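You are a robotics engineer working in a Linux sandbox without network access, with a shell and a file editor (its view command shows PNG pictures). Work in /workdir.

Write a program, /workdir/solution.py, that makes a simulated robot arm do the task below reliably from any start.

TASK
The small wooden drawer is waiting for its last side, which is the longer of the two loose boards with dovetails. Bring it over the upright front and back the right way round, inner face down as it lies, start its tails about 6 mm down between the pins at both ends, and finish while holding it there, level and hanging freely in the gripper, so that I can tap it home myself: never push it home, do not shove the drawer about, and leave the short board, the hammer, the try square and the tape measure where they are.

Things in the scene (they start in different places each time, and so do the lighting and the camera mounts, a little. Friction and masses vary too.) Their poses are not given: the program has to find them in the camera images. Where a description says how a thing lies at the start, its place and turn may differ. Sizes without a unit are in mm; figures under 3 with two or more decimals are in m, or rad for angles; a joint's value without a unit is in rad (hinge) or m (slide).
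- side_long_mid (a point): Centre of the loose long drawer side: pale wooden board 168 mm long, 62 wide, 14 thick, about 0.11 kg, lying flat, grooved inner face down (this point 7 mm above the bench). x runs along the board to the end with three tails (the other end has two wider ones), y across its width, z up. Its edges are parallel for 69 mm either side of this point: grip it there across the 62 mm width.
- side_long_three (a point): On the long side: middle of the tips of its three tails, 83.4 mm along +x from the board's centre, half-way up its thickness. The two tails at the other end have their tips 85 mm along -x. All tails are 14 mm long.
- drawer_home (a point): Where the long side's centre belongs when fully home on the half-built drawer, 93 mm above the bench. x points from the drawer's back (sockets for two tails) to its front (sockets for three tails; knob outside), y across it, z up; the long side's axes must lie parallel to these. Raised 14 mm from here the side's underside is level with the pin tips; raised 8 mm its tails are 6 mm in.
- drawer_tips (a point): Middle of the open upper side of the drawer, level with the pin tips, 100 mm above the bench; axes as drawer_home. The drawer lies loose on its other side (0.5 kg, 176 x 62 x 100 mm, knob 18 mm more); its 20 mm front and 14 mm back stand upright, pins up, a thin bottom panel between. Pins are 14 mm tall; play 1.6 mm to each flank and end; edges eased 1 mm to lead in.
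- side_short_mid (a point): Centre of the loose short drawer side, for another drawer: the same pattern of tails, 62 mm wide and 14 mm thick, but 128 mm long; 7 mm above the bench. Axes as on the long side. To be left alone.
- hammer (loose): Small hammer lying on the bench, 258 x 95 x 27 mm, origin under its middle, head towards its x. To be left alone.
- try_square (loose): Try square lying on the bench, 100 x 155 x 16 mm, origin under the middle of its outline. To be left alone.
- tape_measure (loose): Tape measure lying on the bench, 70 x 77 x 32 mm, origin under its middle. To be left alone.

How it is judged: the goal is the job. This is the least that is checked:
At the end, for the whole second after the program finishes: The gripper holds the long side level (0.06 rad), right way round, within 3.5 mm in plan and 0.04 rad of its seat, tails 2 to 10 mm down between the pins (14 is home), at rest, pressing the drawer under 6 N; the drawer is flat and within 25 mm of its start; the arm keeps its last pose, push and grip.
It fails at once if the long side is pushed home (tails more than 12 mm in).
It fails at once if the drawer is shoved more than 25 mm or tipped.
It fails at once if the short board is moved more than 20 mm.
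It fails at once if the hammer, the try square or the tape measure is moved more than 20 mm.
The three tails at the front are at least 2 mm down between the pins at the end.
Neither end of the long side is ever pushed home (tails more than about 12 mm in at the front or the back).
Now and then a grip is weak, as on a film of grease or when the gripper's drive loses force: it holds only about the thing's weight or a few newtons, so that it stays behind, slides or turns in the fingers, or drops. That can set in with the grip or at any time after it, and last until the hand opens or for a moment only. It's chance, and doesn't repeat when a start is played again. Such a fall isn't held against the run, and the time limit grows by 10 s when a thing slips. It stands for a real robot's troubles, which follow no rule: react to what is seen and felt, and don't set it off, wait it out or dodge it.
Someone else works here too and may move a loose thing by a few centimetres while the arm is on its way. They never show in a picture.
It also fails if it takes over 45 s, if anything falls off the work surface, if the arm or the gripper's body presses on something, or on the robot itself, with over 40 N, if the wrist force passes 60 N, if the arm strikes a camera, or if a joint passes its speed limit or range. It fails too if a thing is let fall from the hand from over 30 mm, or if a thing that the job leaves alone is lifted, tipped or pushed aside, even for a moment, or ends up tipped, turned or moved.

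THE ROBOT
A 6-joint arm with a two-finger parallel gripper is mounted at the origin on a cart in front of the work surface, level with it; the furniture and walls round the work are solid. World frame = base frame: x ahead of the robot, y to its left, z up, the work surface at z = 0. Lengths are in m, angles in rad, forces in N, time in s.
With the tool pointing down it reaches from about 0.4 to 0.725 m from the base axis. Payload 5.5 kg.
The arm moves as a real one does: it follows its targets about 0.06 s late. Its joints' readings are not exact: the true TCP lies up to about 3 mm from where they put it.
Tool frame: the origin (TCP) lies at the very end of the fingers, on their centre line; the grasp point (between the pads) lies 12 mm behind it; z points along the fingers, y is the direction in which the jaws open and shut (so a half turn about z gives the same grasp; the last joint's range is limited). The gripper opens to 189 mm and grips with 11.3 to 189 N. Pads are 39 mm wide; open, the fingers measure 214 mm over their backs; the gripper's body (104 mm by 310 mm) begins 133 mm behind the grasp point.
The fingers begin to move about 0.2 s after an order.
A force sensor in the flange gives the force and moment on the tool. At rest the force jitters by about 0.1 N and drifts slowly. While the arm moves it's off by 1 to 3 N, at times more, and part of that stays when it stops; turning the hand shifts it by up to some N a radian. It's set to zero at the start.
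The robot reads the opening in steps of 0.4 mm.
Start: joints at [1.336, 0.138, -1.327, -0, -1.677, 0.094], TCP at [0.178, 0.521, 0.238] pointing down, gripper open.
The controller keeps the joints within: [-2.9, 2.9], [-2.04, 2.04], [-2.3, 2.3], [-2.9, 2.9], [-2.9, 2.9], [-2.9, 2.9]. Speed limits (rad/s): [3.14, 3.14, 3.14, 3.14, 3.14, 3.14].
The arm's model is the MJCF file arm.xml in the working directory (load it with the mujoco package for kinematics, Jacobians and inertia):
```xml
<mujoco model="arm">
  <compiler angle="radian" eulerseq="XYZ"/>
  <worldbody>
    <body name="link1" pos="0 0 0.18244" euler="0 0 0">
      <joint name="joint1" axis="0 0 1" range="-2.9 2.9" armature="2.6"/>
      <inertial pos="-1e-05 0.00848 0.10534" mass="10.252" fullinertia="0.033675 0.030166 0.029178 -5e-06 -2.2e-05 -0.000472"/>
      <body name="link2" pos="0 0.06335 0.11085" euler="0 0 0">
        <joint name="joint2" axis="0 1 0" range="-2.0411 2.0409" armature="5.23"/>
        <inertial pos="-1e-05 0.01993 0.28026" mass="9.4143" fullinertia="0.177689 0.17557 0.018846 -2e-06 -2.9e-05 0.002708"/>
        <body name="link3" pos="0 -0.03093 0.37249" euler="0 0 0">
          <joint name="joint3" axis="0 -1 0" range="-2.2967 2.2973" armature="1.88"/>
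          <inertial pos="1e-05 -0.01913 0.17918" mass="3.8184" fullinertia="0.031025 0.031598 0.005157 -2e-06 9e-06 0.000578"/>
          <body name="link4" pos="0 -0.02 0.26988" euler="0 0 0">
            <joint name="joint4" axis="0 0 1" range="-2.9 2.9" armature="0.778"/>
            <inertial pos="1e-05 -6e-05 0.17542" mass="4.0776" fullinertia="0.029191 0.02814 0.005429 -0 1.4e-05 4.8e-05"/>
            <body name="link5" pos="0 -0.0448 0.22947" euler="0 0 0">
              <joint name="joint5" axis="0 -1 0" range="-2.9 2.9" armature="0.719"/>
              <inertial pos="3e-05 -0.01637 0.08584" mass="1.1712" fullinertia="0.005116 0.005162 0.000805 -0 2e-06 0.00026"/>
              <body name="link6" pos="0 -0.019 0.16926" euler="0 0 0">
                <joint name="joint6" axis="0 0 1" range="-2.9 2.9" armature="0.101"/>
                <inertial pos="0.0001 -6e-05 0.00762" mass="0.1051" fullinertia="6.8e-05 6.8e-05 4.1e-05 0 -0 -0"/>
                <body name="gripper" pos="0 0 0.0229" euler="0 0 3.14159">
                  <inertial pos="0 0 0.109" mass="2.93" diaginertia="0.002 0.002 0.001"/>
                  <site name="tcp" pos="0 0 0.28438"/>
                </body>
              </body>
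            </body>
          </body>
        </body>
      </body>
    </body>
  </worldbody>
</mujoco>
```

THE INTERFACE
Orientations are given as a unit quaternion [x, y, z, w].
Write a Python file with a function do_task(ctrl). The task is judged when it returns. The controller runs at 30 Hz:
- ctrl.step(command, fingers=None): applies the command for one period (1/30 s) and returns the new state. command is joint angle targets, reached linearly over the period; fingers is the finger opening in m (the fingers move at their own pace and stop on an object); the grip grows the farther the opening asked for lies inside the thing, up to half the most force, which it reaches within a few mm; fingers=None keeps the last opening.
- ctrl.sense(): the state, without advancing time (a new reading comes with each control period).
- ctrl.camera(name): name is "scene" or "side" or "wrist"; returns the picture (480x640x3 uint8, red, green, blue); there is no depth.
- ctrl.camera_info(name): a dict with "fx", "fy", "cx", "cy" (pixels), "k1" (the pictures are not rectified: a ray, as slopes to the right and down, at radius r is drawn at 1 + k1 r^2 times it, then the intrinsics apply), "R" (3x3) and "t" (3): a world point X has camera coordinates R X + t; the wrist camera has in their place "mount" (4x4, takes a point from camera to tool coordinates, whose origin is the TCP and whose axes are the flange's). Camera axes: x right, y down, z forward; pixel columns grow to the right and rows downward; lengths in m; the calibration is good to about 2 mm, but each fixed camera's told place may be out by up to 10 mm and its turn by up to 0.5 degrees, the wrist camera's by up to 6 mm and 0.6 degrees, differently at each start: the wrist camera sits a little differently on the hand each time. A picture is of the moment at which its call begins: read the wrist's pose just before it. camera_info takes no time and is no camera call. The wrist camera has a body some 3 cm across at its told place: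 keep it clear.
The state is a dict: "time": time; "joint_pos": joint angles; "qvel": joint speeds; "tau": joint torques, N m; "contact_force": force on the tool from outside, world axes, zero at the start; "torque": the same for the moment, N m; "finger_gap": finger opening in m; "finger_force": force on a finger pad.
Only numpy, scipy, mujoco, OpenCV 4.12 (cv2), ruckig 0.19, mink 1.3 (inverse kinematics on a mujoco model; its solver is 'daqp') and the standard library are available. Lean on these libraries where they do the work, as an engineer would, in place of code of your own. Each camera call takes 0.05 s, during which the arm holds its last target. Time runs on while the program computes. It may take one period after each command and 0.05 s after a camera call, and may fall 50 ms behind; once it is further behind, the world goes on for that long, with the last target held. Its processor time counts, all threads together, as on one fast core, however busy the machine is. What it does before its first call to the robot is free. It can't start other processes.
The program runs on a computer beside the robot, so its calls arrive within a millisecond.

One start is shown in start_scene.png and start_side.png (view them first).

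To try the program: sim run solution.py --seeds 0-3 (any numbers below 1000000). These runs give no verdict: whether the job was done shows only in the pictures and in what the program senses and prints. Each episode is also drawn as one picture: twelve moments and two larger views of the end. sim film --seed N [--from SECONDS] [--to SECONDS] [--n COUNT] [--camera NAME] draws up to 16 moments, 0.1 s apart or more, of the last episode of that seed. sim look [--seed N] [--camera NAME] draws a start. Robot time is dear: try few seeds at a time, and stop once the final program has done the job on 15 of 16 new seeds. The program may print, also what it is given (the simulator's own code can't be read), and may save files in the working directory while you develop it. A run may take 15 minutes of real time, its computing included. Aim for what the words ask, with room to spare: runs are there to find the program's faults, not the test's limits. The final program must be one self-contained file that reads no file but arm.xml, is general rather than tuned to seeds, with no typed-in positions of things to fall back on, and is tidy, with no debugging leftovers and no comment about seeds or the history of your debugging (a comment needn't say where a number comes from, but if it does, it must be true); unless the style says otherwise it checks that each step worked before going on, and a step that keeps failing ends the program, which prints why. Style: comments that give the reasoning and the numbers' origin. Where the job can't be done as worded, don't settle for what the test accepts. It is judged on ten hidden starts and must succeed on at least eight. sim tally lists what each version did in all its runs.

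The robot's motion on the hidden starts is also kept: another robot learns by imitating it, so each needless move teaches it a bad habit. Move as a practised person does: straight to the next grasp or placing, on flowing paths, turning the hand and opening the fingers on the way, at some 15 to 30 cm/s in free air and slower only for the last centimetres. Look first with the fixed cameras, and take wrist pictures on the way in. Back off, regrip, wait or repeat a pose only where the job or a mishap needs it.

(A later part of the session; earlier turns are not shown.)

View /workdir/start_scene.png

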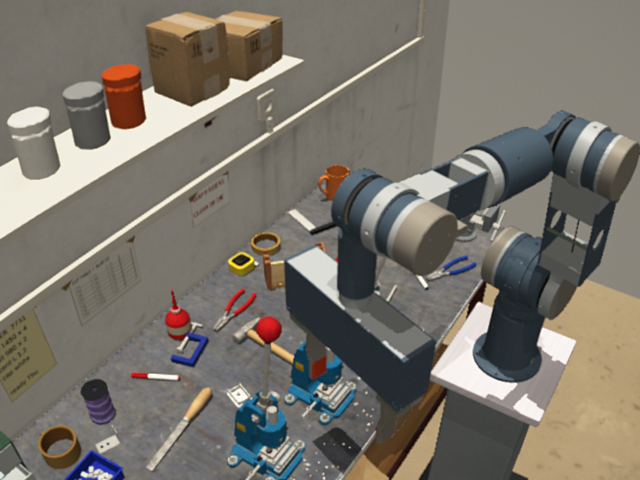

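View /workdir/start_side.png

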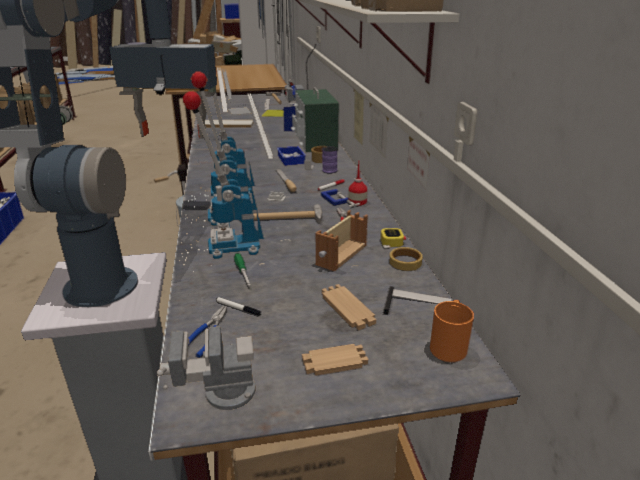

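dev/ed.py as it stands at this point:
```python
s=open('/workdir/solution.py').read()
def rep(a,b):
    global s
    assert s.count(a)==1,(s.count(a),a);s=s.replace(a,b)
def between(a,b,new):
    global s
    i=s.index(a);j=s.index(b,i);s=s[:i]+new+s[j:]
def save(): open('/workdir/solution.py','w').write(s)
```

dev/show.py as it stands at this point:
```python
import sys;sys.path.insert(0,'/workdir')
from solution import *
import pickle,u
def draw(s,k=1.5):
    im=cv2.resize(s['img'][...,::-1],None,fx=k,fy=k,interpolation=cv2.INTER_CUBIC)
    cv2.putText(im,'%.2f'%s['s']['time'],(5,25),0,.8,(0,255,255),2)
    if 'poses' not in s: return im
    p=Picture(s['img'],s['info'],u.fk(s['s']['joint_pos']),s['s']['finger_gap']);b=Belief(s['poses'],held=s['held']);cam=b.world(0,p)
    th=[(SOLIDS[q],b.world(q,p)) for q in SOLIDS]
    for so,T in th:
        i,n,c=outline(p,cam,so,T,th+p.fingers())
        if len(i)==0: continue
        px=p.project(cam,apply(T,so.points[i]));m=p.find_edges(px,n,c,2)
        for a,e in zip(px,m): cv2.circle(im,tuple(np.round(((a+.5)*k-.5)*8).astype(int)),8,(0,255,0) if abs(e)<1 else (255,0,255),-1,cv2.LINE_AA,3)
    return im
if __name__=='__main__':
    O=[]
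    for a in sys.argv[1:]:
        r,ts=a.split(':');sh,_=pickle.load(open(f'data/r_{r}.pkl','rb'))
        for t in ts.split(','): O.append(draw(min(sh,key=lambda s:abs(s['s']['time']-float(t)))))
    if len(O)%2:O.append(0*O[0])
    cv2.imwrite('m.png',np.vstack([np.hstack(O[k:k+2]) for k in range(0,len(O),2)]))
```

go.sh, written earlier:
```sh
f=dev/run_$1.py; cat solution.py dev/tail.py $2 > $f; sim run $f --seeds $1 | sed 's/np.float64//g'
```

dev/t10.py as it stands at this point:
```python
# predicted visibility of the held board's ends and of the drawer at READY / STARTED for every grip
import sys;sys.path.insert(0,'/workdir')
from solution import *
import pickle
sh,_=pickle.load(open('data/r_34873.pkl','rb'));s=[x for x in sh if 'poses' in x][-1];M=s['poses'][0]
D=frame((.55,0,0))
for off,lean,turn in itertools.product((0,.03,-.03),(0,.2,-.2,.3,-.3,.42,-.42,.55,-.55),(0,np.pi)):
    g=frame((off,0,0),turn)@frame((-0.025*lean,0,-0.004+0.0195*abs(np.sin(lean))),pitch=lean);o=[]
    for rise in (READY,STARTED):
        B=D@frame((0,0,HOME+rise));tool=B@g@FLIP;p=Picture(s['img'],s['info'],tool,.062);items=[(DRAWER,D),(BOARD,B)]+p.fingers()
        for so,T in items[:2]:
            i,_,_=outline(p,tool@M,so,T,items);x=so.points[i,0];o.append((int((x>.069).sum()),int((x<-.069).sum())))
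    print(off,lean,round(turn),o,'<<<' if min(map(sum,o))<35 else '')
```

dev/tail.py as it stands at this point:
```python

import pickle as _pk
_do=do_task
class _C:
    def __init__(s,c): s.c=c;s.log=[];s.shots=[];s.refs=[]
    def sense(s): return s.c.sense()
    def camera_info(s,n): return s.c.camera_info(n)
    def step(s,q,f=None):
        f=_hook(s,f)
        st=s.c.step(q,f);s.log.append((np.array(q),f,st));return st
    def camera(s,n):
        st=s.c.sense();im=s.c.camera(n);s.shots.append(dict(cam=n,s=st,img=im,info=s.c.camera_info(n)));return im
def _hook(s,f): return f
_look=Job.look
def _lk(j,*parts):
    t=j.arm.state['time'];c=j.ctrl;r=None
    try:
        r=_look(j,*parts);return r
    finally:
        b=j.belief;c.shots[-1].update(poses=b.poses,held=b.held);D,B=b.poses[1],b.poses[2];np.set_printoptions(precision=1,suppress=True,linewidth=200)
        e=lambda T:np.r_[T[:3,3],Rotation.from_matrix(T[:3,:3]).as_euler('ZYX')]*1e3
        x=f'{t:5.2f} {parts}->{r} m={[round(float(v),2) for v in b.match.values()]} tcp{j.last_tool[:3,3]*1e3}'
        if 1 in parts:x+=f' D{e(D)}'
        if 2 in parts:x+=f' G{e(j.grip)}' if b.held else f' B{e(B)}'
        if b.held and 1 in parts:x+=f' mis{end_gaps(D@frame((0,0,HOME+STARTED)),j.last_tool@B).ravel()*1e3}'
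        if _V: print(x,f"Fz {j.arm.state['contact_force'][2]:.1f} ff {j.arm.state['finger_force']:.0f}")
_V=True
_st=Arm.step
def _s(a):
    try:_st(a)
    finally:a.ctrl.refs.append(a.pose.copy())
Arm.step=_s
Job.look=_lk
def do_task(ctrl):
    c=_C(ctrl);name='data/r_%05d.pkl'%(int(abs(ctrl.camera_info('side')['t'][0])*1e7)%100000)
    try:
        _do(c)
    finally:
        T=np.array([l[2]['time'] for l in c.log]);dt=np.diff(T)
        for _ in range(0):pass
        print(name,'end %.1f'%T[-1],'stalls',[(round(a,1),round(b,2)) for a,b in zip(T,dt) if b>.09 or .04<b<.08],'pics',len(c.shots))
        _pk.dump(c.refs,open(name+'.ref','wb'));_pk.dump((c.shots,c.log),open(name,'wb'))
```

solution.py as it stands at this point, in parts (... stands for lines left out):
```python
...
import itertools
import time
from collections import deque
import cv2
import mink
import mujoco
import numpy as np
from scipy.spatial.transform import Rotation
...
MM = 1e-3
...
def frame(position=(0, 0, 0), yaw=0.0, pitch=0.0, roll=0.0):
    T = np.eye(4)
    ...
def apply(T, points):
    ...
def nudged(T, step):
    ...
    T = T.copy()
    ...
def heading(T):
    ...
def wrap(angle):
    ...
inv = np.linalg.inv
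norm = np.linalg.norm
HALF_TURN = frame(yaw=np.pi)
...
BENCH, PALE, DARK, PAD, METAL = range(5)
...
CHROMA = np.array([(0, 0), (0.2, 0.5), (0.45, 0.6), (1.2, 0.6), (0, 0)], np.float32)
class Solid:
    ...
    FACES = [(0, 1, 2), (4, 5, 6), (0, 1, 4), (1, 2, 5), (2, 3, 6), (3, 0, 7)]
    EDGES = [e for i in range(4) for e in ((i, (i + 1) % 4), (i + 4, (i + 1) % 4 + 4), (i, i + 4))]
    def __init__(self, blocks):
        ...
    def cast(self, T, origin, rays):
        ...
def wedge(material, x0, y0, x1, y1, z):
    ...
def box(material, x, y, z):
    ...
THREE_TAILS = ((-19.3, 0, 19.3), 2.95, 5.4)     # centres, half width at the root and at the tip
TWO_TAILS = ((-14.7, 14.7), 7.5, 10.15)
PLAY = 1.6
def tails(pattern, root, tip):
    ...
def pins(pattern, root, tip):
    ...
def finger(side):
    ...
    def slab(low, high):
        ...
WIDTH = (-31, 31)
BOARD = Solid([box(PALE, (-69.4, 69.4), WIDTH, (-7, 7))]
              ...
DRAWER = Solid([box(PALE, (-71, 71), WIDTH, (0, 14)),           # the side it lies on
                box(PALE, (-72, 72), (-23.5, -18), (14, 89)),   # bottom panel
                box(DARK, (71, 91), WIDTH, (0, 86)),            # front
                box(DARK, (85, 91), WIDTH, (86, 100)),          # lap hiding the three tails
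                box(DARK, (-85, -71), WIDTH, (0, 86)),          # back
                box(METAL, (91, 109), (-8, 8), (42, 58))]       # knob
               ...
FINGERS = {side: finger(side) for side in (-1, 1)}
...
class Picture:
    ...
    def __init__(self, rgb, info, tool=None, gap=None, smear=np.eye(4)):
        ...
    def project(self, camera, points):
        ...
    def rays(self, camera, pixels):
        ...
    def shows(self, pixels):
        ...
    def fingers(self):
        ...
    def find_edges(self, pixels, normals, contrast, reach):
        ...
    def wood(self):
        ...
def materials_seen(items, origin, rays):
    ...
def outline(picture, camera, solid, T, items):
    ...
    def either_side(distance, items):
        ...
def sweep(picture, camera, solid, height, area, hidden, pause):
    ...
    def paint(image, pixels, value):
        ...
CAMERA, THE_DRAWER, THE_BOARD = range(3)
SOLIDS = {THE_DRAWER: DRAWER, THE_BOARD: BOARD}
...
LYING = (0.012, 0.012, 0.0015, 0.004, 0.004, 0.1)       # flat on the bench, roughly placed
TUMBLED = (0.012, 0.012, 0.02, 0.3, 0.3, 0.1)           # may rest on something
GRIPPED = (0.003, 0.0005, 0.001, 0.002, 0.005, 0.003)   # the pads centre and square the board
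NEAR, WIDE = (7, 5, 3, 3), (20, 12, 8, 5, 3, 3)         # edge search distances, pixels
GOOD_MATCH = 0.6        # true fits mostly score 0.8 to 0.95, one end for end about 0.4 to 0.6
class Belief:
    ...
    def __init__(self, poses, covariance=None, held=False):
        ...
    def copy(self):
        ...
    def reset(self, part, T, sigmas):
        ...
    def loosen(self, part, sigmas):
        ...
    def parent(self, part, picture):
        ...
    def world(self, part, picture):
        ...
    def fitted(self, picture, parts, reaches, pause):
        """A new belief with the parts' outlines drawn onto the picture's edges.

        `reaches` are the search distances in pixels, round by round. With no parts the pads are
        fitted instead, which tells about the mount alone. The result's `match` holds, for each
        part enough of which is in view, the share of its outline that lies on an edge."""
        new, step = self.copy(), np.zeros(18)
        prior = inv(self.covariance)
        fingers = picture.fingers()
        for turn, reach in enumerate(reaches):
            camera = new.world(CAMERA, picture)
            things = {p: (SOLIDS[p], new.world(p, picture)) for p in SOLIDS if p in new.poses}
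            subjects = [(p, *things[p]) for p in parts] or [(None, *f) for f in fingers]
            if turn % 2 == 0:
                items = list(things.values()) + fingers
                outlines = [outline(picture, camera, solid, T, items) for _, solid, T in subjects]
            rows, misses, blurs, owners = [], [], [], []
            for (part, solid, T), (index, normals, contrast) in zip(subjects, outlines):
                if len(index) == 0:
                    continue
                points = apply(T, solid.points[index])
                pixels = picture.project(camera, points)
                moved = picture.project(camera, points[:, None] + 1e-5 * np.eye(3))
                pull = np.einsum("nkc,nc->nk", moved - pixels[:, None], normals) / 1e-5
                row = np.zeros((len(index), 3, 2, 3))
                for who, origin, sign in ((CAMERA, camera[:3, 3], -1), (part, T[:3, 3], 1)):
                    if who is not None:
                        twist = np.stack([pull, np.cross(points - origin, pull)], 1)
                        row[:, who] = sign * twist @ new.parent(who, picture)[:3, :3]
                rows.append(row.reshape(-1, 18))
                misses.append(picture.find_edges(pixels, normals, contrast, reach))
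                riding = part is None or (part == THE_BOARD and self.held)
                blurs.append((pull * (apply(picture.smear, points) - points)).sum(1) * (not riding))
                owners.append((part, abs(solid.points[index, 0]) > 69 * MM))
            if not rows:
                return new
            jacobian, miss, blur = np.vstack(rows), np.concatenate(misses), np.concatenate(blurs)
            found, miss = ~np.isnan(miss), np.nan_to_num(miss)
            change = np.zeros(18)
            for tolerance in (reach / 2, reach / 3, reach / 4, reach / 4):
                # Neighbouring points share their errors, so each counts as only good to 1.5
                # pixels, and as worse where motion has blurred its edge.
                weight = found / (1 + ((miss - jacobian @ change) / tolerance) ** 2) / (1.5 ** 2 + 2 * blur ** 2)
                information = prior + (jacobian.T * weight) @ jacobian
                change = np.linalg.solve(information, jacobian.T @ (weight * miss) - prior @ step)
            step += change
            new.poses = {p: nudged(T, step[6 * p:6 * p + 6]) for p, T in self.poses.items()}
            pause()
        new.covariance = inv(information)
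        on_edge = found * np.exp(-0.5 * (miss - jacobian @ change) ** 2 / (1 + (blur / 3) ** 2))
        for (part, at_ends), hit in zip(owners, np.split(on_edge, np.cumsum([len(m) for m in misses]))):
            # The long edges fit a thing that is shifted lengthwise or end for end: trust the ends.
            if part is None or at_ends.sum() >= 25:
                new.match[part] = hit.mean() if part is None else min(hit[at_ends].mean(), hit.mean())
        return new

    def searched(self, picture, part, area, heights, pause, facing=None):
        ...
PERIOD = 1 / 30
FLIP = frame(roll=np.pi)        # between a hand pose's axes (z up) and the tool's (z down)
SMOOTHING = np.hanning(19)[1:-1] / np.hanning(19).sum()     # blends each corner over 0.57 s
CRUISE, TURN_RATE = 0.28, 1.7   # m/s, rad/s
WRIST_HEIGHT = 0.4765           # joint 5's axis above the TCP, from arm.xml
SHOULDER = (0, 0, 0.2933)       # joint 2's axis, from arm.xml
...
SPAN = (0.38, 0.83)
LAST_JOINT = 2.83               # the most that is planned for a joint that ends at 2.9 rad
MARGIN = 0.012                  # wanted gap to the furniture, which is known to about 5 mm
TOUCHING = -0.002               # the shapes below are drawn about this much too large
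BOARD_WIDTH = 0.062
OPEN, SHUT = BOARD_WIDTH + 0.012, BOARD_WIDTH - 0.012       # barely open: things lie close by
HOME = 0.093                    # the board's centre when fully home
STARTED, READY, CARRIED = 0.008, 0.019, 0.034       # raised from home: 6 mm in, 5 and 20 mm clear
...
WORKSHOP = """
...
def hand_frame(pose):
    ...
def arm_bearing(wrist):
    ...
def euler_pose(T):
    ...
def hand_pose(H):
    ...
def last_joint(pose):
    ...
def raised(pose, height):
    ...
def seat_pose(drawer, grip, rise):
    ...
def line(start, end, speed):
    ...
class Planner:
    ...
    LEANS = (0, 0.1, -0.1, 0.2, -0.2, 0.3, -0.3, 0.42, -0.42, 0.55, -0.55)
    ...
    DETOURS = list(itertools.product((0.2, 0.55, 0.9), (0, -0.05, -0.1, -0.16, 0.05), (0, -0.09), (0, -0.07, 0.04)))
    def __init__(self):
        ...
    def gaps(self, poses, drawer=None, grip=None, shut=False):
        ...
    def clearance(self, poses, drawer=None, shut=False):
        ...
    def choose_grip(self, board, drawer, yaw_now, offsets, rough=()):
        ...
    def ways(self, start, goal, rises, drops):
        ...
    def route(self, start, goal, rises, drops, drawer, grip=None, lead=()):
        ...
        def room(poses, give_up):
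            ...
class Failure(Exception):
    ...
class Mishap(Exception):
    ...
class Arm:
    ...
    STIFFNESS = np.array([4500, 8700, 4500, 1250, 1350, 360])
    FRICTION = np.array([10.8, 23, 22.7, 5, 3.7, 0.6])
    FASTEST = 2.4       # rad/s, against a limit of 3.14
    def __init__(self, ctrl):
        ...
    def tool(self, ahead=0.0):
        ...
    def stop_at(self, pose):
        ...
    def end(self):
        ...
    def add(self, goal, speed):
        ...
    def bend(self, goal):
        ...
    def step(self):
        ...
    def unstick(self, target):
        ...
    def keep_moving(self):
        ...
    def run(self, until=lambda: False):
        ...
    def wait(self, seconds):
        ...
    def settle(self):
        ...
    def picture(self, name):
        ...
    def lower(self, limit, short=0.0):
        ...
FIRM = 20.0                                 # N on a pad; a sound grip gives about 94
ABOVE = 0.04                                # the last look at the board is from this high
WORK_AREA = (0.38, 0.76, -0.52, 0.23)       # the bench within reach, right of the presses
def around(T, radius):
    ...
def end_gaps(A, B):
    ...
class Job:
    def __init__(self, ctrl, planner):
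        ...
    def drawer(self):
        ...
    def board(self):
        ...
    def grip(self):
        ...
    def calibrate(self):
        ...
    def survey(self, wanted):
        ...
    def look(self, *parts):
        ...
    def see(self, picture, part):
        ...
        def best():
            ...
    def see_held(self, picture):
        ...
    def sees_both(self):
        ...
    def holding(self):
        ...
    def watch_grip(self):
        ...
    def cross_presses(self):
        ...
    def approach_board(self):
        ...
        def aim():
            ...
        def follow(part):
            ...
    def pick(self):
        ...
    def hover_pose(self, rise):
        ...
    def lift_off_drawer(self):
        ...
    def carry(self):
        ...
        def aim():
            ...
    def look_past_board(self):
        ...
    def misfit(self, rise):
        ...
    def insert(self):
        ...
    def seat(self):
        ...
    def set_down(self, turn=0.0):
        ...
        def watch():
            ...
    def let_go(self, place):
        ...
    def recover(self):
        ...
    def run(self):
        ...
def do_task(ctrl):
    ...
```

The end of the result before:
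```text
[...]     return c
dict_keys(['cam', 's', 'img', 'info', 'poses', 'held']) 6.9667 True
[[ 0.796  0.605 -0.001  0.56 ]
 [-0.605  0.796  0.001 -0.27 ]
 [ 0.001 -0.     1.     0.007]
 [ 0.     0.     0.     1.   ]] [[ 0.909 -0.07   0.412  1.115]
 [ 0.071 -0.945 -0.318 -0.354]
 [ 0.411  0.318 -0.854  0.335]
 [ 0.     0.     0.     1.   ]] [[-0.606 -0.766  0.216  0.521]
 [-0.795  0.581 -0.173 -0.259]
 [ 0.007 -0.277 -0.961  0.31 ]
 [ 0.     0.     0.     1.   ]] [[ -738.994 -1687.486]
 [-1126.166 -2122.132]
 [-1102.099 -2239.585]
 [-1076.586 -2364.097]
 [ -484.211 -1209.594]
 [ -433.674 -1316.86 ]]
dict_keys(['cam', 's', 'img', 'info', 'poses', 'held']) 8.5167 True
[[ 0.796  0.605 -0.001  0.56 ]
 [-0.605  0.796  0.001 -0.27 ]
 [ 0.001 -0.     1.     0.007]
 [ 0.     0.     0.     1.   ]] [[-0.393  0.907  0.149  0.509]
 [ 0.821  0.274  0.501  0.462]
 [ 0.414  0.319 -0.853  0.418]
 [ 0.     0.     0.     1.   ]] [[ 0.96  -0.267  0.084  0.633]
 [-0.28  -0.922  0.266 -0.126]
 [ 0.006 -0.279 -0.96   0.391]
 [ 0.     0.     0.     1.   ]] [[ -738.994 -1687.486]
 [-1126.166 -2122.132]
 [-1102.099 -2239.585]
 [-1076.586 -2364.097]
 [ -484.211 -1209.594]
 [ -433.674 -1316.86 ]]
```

```bash
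cd /workdir; sed -i 's/update(poses=b.poses,/update(poses=dict(b.poses),/' dev/tail.py; cat > dev/t11.py <<'E'
import sys;sys.path.insert(0,'/workdir')
from solution import *
import pickle
sh,_=pickle.load(open('data/r_34873.pkl','rb'));s=[x for x in sh if 'poses' in x][-1];M=s['poses'][0]
D=frame((.55,0,0));O=[]
for off,lean,turn in [(0,0,0),(0,-.2,0),(0,-.55,0),(0,-.55,np.pi)]:
    g=frame((off,0,0),turn)@frame((-0.025*lean,0,-0.004+0.0195*abs(np.sin(lean))),pitch=lean)
    B=D@frame((0,0,HOME+READY));tool=B@g@FLIP;p=Picture(s['img'],s['info'],tool,.062);items=[(DRAWER,D),(BOARD,B)]+p.fingers();cam=tool@M
    c=p.project(cam,apply(B,np.array([.076*np.cos(turn),0,0])));k=4
    px=np.stack(np.meshgrid(np.arange(-90,90,1/k),np.arange(-50,50,1/k)),-1)+c
    m,_=materials_seen(items,cam[:3,3],p.rays(cam,px.reshape(-1,2)));im=np.uint8([(90,90,90),(130,200,240),(40,70,140),(0,0,255),(50,50,50)])[m].reshape(*px.shape[:2],3).copy()
    i,_,_=outline(p,cam,BOARD,B,items)
    for a in p.project(cam,apply(B,BOARD.points[i])): cv2.circle(im,tuple(np.round((a-px[0,0])*k).astype(int)),2,(0,255,0),-1)
    O.append(im)
cv2.imwrite('m.png',np.vstack([np.hstack(O[:2]),np.hstack(O[2:])]))
E
python dev/t11.py
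```

View /workdir/m.png

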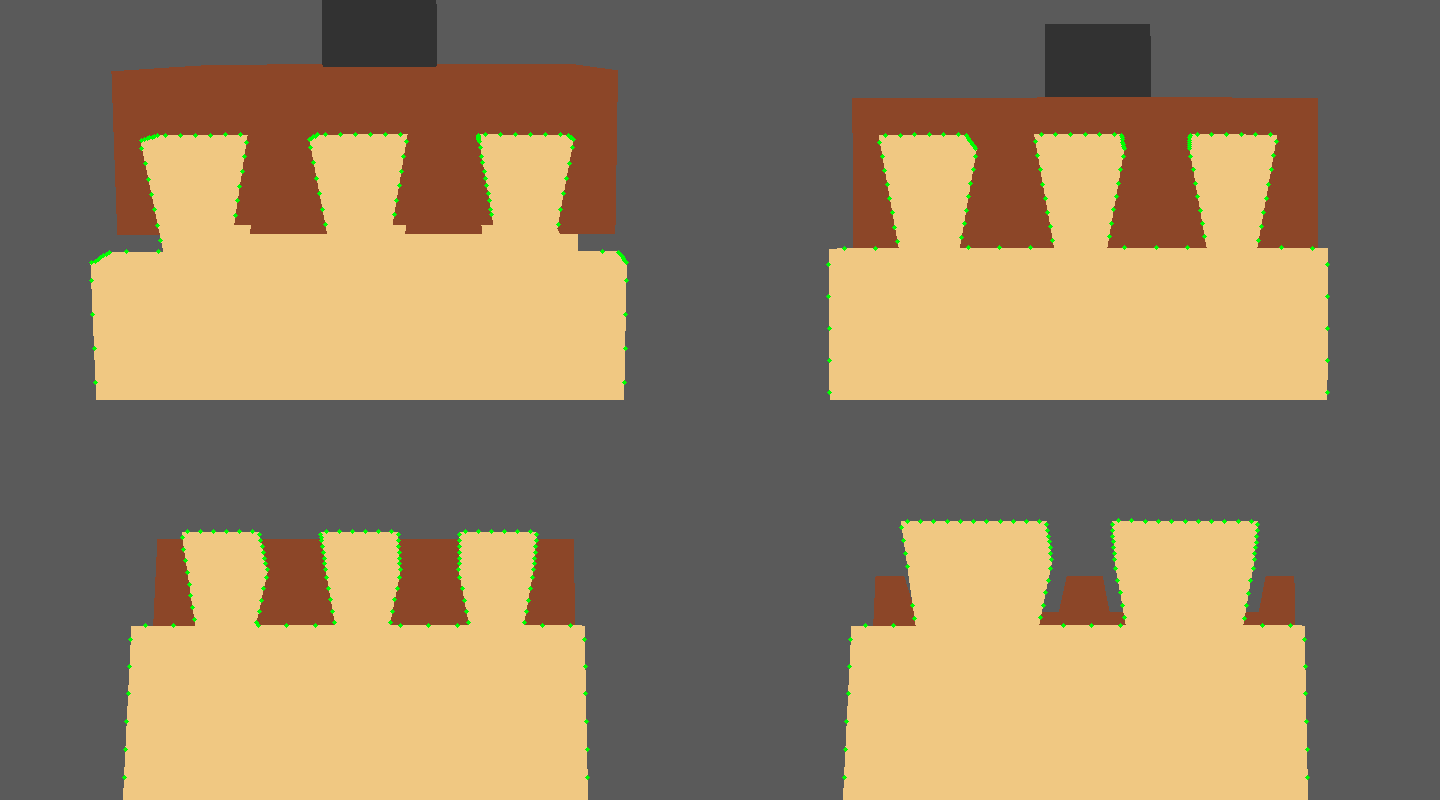

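```bash
cd /workdir/dev; python - <<'E'
from ed import *
between('''            # The long edges fit a thing''','''        return new

    def searched''','''            if part is None:
                new.match[part] = hit.mean()
            # The long edges fit a thing that is shifted lengthwise or end for end: trust the ends.
            # It takes more of them to recognise a thing than to confirm one known within 5 mm.
            elif at_ends.sum() >= (12 if self.covariance[6 * part, 6 * part] < 0.005 ** 2 else 25):
                new.match[part] = min(hit[at_ends].mean(), hit.mean())
''')
save()
E
cd ..; S="271 216 284 242"; for s in $S; do sh go.sh $s > o$s.txt 2>&1 & done; wait; for s in $S; do echo == $s; cat o$s.txt; done
```

```text
== 271
seed 271: ran (13.02 s)
  peaks (forces smoothed over 0.04 s; joint_speed as a share of its limit): {'wrist_N': 9.57, 'joint_speed': 0.38}
  printed:
     3.23 (1,)->[1] m=[0.95] tcp[410.2  53.7 379.7] D[  672.     15.8    -1.4 -1449.1    -0.3     2.9] Fz -0.4 ff 0
     4.88 (2,)->[2] m=[0.94] tcp[ 487.8 -341.8  184.6] B[ 490.6 -459.3    9.5 3105.3    0.7   -2. ] Fz 1.4 ff 0
     5.60 (2,)->[2] m=[0.95] tcp[ 507.2 -460.2   98.8] B[ 491.  -459.7    8.9 3105.6    0.8   -3. ] Fz 1.9 ff 0
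     6.92 (2,)->[2] m=[0.92] tcp[ 505.  -460.5   15.6] G[  -13.9    -0.      7.1 -3141.5  -550.8    -0.1] Fz 8.8 ff 95
     7.47 (2,)->[2] m=[0.91] tcp[ 504.  -459.8   54.2] G[  -13.8    -0.      7.2 -3141.4  -551.     -0.3] Fz -1.1 ff 94
     9.38 (2, 1)->[2, 1] m=[0.75] tcp[641.1 -58.1 135. ] D[  673.1    16.7    -0.1 -1447.      0.3     3.2] G[  -13.8    -0.      7.3 -3141.4  -551.1    -0.3] mis[ 82.8 -55.6  27.2  84.9 -29.8  26.8] Fz 1.0 ff 94
     9.77 (2, 1)->[2, 1] m=[0.76] tcp[662.6   8.9 133.9] D[  673.1    15.7     0.4 -1448.      1.      4.3] G[  -13.7    -0.      7.4 -3141.2  -551.4    -0.5] mis[ 19.1 -10.8  25.4  19.1 -10.5  24.9] Fz -0.4 ff 94
    10.32 (2, 1)->[2, 1] m=[0.7] tcp[671.1  30.1 128.1] D[  673.1    15.5     0.3 -1447.8     1.5     4.4] G[  -13.7    -0.      7.5 -3141.2  -551.3    -0.5] mis[-1.3  0.4 19.3 -1.3  0.3 19.3] Fz -0.3 ff 94
    11.67 (2, 1)->[2, 1] m=[0.71] tcp[670.9  28.6 108.8] D[  673.2    15.3     0.4 -1447.9     1.7     4.4] G[  -13.8    -0.      7.5 -3141.2  -551.1    -0.5] mis[ 0.1 -0.1 -0.   0.1 -0.1 -0. ] Fz 0.3 ff 94
    Holding the side with its tails 6.0 mm in at the front and 6.0 mm at the back.
    data/r_25590.pkl end 11.7 stalls [] pics 11
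seed 271 drawn, picture: /workdir/pics/film_29_271.png
1 run
== 216
seed 216: ran (12.22 s)
  peaks (forces smoothed over 0.04 s; joint_speed as a share of its limit): {'wrist_N': 8.27, 'joint_speed': 0.77}; upsets: ['side_long was moved 17 mm at 4.2 s']
  printed:
     3.50 (1,)->[1] m=[0.96] tcp[445.8  15.6 321.7] D[ 664.8   -0.4   -2.1 1657.6    1.2   -1.6] Fz -0.0 ff 0
     4.45 (2,)->[2] m=[0.97] tcp[ 517.9 -186.7  195.2] B[ 560.  -268.7    5.5 -650.    -0.3   -0.1] Fz 0.7 ff 0
     5.10 (2,)->[2] m=[0.96] tcp[ 558.2 -292.9  103.8] B[ 559.6 -270.2    6.6 -650.2   -0.8   -0.2] Fz -2.5 ff 0
     6.42 (2,)->[2] m=[0.94] tcp[ 570.6 -278.6   12.9] G[  13.2    0.1    5.7    1.1 -549.1   -0.4] Fz 0.2 ff 95
     6.97 (2,)->[2] m=[0.94] tcp[ 568.1 -279.    50.5] G[  13.3    0.1    5.7    1.2 -548.2   -0.5] Fz -3.5 ff 95
     8.52 (2, 1)->[1] m=[0.94] tcp[635.4 -74.7 131.6] D[ 666.4   -0.4   -1.4 1661.7    0.2   -1. ] G[  13.1    0.1    5.7    1.1 -548.1   -0.4] mis[-89.   13.   26.4 -77.9  71.5  26.2] Fz -1.9 ff 94
     8.97 (2, 1)->[2, 1] m=[0.98] tcp[656.9  -8.2 131.2] D[ 666.3   -0.9   -1.3 1662.5   -0.1   -2.3] G[  13.2    0.1    5.7    0.9 -547.3   -0.4] mis[-19.6   9.3  25.9 -19.6  10.1  25.8] Fz -2.2 ff 94
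     9.52 (2, 1)->[2, 1] m=[0.99] tcp[665.   13.  124.7] D[ 666.4   -1.2   -1.3 1662.7   -0.5   -2.2] G[  13.2    0.1    5.7    1.  -546.2   -0.4] mis[ 1.2 -0.3 19.4  1.2 -0.3 19.1] Fz -1.8 ff 94
    10.87 (2, 1)->[2, 1] m=[0.98] tcp[664.8  11.6 105.3] D[ 666.3   -1.3   -1.3 1662.6   -0.4   -2. ] G[  13.3    0.1    5.7    1.  -545.1   -0.3] mis[-0.2  0.1 -0.1 -0.2  0.1 -0.2] Fz -2.2 ff 94
    Holding the side with its tails 6.1 mm in at the front and 6.2 mm at the back.
    data/r_34873.pkl end 10.9 stalls [] pics 11
seed 216 drawn, picture: /workdir/pics/film_27_216.png
1 run
== 284
seed 284: ran (12.75 s)
  peaks (forces smoothed over 0.04 s; joint_speed as a share of its limit): {'wrist_N': 8.99, 'joint_speed': 0.38}
  printed:
     3.57 (1,)->[1] m=[0.62] tcp[432.5  -8.1 305. ] D[ 642.4  -53.7   -1.  1815.5   -0.8   -2.6] Fz 0.6 ff 0
     4.38 (2,)->[2] m=[0.74] tcp[ 472.3 -182.4  190.1] B[ 496.8 -305.6    7.3  833.2   -0.7    0.2] Fz 0.6 ff 0
     5.10 (2,)->[2] m=[0.94] tcp[ 493.1 -306.3   93.8] B[ 498.8 -299.6    5.7  828.6   -2.6    1.5] Fz 3.5 ff 0
     5.28 (2,)->[2] m=[0.95] tcp[ 491.8 -310.2   73.2] B[ 498.7 -299.4    5.6  828.    -1.9    2.7] Fz 1.3 ff 0
     6.57 (2,)->[2] m=[0.93] tcp[ 491.6 -307.2    9.7] G[-10.    0.    3.2   0.5 421.8  -0.2] Fz 4.6 ff 95
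     7.12 (2,)->[2] m=[0.92] tcp[ 490.7 -306.9   49.7] G[-10.    0.    3.2   0.3 422.   -0.4] Fz -2.1 ff 95
     8.23 (2, 1)->[2] m=[0.89] tcp[ 599.6 -137.7  132.9] D[ 643.9  -51.5   -1.6 1814.6   -2.1   -5.7] G[-10.    0.    3.2   0.1 422.   -0.7] mis[-64.   47.5  30.9 -61.7  74.9  30.7] Fz 0.6 ff 94
     8.65 (2, 1)->[2] m=[0.9] tcp[637.8 -74.9 129.4] D[ 643.9  -51.6   -1.6 1814.5   -2.    -5.8] G[-10.    0.    3.2  -0.1 421.9  -0.9] mis[-10.8  11.   26.9 -10.8  10.6  26.8] Fz 0.1 ff 95
     9.40 (2, 1)->[2, 1] m=[0.97] tcp[645.4 -61.4 121.3] D[ 643.3  -55.3   -2.9 1815.4   -2.1    0.7] G[ -9.9   0.1   3.    0.3 420.3  -0.7] mis[ 3.7 -0.8 20.2  3.7 -0.6 20.4] Fz -0.5 ff 94
    10.05 (2, 1)->[2, 1] m=[0.96] tcp[645.9 -65.  111.9] D[ 643.4  -55.4   -2.8 1815.8   -2.4    1.2] G[ -9.9   0.1   2.9   0.4 420.5  -0.6] mis[ 0.2 -0.1 10.8  0.2 -0.  10.8] Fz -0.2 ff 94
    11.40 (2, 1)->[2, 1] m=[0.92] tcp[645.9 -65.5 101.3] D[ 643.2  -55.5   -2.3 1812.8   -0.5    1.3] G[-10.1   0.1   2.9   0.3 420.5  -0.6] mis[-0.2 -0.  -0.2 -0.2 -0.5 -0.5] Fz -0.3 ff 94
    Holding the side with its tails 6.2 mm in at the front and 6.5 mm at the back.
    data/r_30778.pkl end 11.4 stalls [] pics 13
seed 284 drawn, picture: /workdir/pics/film_28_284.png
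1 run
== 242
seed 242: ran (13.62 s)
  peaks (forces smoothed over 0.04 s; joint_speed as a share of its limit): {'wrist_N': 12.02, 'joint_speed': 0.67}; upsets: ['side_long was moved 24 mm at 4.2 s']
  printed:
     2.63 (1,)->[1] m=[0.87] tcp[372.1 214.5 435.8] D[ 454.7  167.7   -0.5 1293.7    1.8    0.1] Fz 1.1 ff 0
     4.18 (2,)->[2] m=[0.94] tcp[ 465.8 -112.3  190.3] B[  510.6  -207.2     6.8 -1676.      2.      0.4] Fz 0.8 ff 0
     4.77 (2,)->[2] m=[0.91] tcp[ 499.7 -214.6   97.1] B[  510.3  -206.5     7.4 -1676.9     1.5     0.9] Fz 3.0 ff 0
     6.08 (2,)->[2] m=[0.93] tcp[ 507.1 -236.4    3.4] G[  30.4    0.    -4.6 3140.4   -2.5    0. ] Fz 4.0 ff 94
     7.47 (2,)->[2] m=[0.93] tcp[ 505.3 -235.4   41.8] G[  30.5    0.    -4.6 3140.3   -4.1   -0. ] Fz -3.8 ff 95
    10.08 (2, 1)->[2, 1] m=[0.61] tcp[531.1 216.3 136.7] D[ 451.8  169.9   -0.4 1289.8    1.6    0.3] G[  30.5    0.1   -4.5 3140.3   -4.4   -0.2] mis[  30.6  -41.1   40.9   47.7 -113.    40.3] Fz -1.2 ff 94
    10.37 (2, 1)->[2, 1] m=[0.69] tcp[489.9 209.9 130.4] D[ 451.3  168.8   -0.9 1293.3    2.9    1.1] G[  30.4   -0.    -4.5 3139.8   -5.4   -0.2] mis[ 18.7 -18.   35.3  20.6 -42.7  34.1] Fz -1.6 ff 94
    10.92 (2, 1)->[2, 1] m=[0.96] tcp[460.1 198.6 115.1] D[ 452.4  168.7   -0.1 1295.6    4.9    6.2] G[  30.6   -0.    -4.5 3139.8   -5.9   -0.4] mis[-0.4  1.3 19.1 -0.4  1.8 18.5] Fz -0.8 ff 95
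    12.27 (2, 1)->[2, 1] m=[0.89] tcp[461.4 198.4  96.2] D[ 452.7  168.9   -0.2 1296.8    2.6    5.9] G[  30.7   -0.    -4.4 3139.7   -6.    -0.4] mis[-0.1  0.1 -0.2 -0.1  0.3  0.2] Fz -1.0 ff 94
    Holding the side with its tails 6.2 mm in at the front and 5.8 mm at the back.
    data/r_17381.pkl end 12.3 stalls [] pics 11
seed 242 drawn, picture: /workdir/pics/film_26_242.png
1 run
```

```bash
cd /workdir; python - <<'E'
import pickle,numpy as np
np.set_printoptions(precision=2,suppress=True,linewidth=200)
for r in ('34873','17381'):
    s,l=pickle.load(open(f'data/r_{r}.pkl','rb'))
    for q,f,st in l:
        if abs(st['qvel']).max()>1.75: print(r,round(st['time'],2),st['joint_pos'],st['qvel'])
E
python dev/show.py 30778:8.23,8.65,11.4 25590:11.67
```

View /workdir/m.png

View /workdir/pics/film_29_271.png

```text
34873 7.42 [-0.24 -0.28 -2.12 -0.21 -0.78  0.39] [-0.33 -0.2   0.14  1.07 -0.06 -2.07]
34873 7.45 [-0.25 -0.28 -2.12 -0.17 -0.78  0.31] [-0.39 -0.16  0.15  1.2  -0.04 -2.28]
34873 7.48 [-0.27 -0.29 -2.11 -0.13 -0.78  0.24] [-0.42 -0.1   0.15  1.26 -0.05 -2.36]
34873 7.52 [-0.28 -0.29 -2.11 -0.09 -0.78  0.16] [-0.45 -0.05  0.17  1.28 -0.08 -2.38]
34873 7.55 [-0.3  -0.29 -2.1  -0.05 -0.79  0.08] [-0.46  0.    0.19  1.29 -0.12 -2.4 ]
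34873 7.58 [-0.31 -0.29 -2.09 -0.   -0.79 -0.  ] [-0.47  0.05  0.23  1.28 -0.18 -2.4 ]
34873 7.62 [-0.33 -0.29 -2.08  0.04 -0.8  -0.08] [-0.48  0.11  0.27  1.27 -0.23 -2.4 ]
34873 7.65 [-0.34 -0.28 -2.08  0.08 -0.81 -0.16] [-0.49  0.18  0.31  1.26 -0.29 -2.4 ]
34873 7.68 [-0.36 -0.28 -2.06  0.12 -0.82 -0.24] [-0.49  0.24  0.35  1.24 -0.36 -2.4 ]
34873 7.72 [-0.38 -0.27 -2.05  0.16 -0.83 -0.32] [-0.49  0.3   0.39  1.21 -0.43 -2.4 ]
34873 7.75 [-0.39 -0.26 -2.04  0.2  -0.85 -0.4 ] [-0.49  0.35  0.44  1.18 -0.49 -2.4 ]
34873 7.78 [-0.41 -0.24 -2.02  0.24 -0.87 -0.48] [-0.48  0.41  0.49  1.14 -0.56 -2.4 ]
34873 7.82 [-0.43 -0.23 -2.01  0.28 -0.89 -0.56] [-0.47  0.48  0.55  1.1  -0.63 -2.4 ]
34873 7.85 [-0.44 -0.21 -1.99  0.32 -0.91 -0.64] [-0.46  0.55  0.6   1.05 -0.69 -2.4 ]
34873 7.88 [-0.46 -0.19 -1.97  0.35 -0.93 -0.72] [-0.44  0.63  0.66  1.   -0.76 -2.4 ]
34873 7.92 [-0.47 -0.17 -1.94  0.38 -0.96 -0.8 ] [-0.41  0.7   0.73  0.94 -0.83 -2.4 ]
34873 7.95 [-0.48 -0.15 -1.92  0.41 -0.99 -0.88] [-0.38  0.79  0.81  0.88 -0.91 -2.4 ]
34873 7.98 [-0.5  -0.12 -1.89  0.44 -1.02 -0.96] [-0.34  0.88  0.9   0.81 -0.98 -2.4 ]
34873 8.02 [-0.51 -0.09 -1.86  0.47 -1.05 -1.04] [-0.29  0.97  1.    0.74 -1.06 -2.4 ]
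34873 8.05 [-0.51 -0.05 -1.82  0.49 -1.09 -1.12] [-0.23  1.08  1.12  0.66 -1.15 -2.4 ]
34873 8.08 [-0.52 -0.01 -1.78  0.51 -1.13 -1.2 ] [-0.15  1.2   1.26  0.56 -1.25 -2.4 ]
34873 8.12 [-0.52  0.03 -1.74  0.53 -1.17 -1.28] [-0.07  1.2   1.26  0.43 -1.21 -2.15]
17381 8.02 [-0.3   0.12 -1.58  0.   -1.44 -1.5 ] [ 0.26 -0.25 -0.24  0.   -0.03  1.81]
17381 8.05 [-0.29  0.11 -1.59  0.   -1.44 -1.44] [ 0.28 -0.26 -0.24 -0.    0.    1.91]
17381 8.08 [-0.28  0.11 -1.59  0.   -1.44 -1.38] [ 0.3  -0.27 -0.27 -0.   -0.    1.97]
17381 8.12 [-0.27  0.1  -1.6   0.   -1.44 -1.31] [ 0.31 -0.27 -0.29 -0.    0.    2.  ]
17381 8.15 [-0.26  0.09 -1.61  0.   -1.43 -1.24] [ 0.31 -0.26 -0.3   0.    0.04  2.01]
17381 8.18 [-0.25  0.08 -1.62  0.   -1.43 -1.18] [ 0.32 -0.26 -0.29  0.    0.05  2.02]
17381 8.22 [-0.24  0.07 -1.63  0.   -1.43 -1.11] [ 0.32 -0.26 -0.29  0.    0.05  2.03]
17381 8.25 [-0.23  0.06 -1.64  0.   -1.43 -1.04] [ 0.33 -0.25 -0.28  0.    0.04  2.03]
17381 8.28 [-0.22  0.05 -1.65  0.   -1.43 -0.97] [ 0.33 -0.25 -0.27  0.    0.03  2.04]
17381 8.32 [-0.21  0.05 -1.66  0.   -1.43 -0.9 ] [ 0.33 -0.24 -0.27  0.    0.03  2.04]
17381 8.35 [-0.2   0.04 -1.67  0.   -1.43 -0.84] [ 0.34 -0.24 -0.26  0.    0.02  2.05]
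17381 8.38 [-0.19  0.03 -1.68  0.   -1.43 -0.77] [ 0.34 -0.23 -0.26 -0.    0.02  2.05]
17381 8.42 [-0.18  0.02 -1.69  0.   -1.43 -0.7 ] [ 0.34 -0.23 -0.25  0.    0.02  2.05]
17381 8.45 [-0.16  0.01 -1.69  0.   -1.43 -0.63] [ 0.35 -0.22 -0.24 -0.    0.02  2.06]
17381 8.48 [-0.15  0.01 -1.7   0.   -1.42 -0.56] [ 0.35 -0.22 -0.24 -0.    0.02  2.06]
17381 8.52 [-0.14 -0.   -1.71  0.   -1.42 -0.49] [ 0.36 -0.21 -0.23 -0.02  0.02  2.06]
17381 8.55 [-0.13 -0.01 -1.72  0.   -1.42 -0.43] [ 0.36 -0.21 -0.23 -0.02  0.02  2.07]
17381 8.58 [-0.12 -0.01 -1.73  0.   -1.42 -0.36] [ 0.36 -0.2  -0.22 -0.01  0.02  2.07]
17381 8.62 [-0.11 -0.02 -1.73  0.   -1.42 -0.29] [ 0.37 -0.2  -0.21 -0.    0.01  2.07]
17381 8.65 [-0.09 -0.03 -1.74  0.   -1.42 -0.22] [ 0.37 -0.19 -0.21 -0.    0.01  2.08]
17381 8.68 [-0.08 -0.03 -1.75  0.   -1.42 -0.15] [ 0.37 -0.19 -0.2  -0.    0.01  2.08]
17381 8.72 [-0.07 -0.04 -1.75  0.   -1.42 -0.08] [ 0.37 -0.18 -0.19 -0.    0.01  2.08]
17381 8.75 [-0.06 -0.05 -1.76  0.   -1.42 -0.01] [ 0.38 -0.18 -0.19 -0.01  0.01  2.09]
17381 8.78 [-0.04 -0.05 -1.77  0.   -1.42  0.06] [ 0.38 -0.17 -0.19 -0.01  0.01  2.09]
17381 8.82 [-0.03 -0.06 -1.77  0.   -1.42  0.13] [ 0.38 -0.17 -0.18 -0.    0.01  2.09]
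17381 8.85 [-0.02 -0.06 -1.78  0.   -1.42  0.2 ] [ 0.39 -0.16 -0.18 -0.01  0.01  2.1 ]
17381 8.88 [-0.01 -0.07 -1.78  0.   -1.42  0.27] [ 0.39 -0.15 -0.17 -0.    0.01  2.09]
17381 8.92 [ 0.01 -0.07 -1.79 -0.   -1.42  0.34] [ 0.4  -0.14 -0.16 -0.    0.    2.08]
17381 8.95 [ 0.02 -0.08 -1.79 -0.   -1.42  0.41] [ 0.4  -0.13 -0.14 -0.01  0.    2.06]
17381 8.98 [ 0.03 -0.08 -1.8  -0.   -1.42  0.47] [ 0.41 -0.11 -0.12 -0.01 -0.    2.02]
17381 9.02 [ 0.05 -0.09 -1.8  -0.   -1.42  0.54] [ 0.42 -0.08 -0.1  -0.01  0.    1.96]
17381 9.05 [ 0.06 -0.09 -1.81 -0.   -1.42  0.6 ] [ 0.43 -0.04 -0.06 -0.    0.    1.89]
17381 9.08 [ 0.08 -0.09 -1.81 -0.   -1.42  0.67] [ 0.45  0.01 -0.02 -0.    0.    1.8 ]
```

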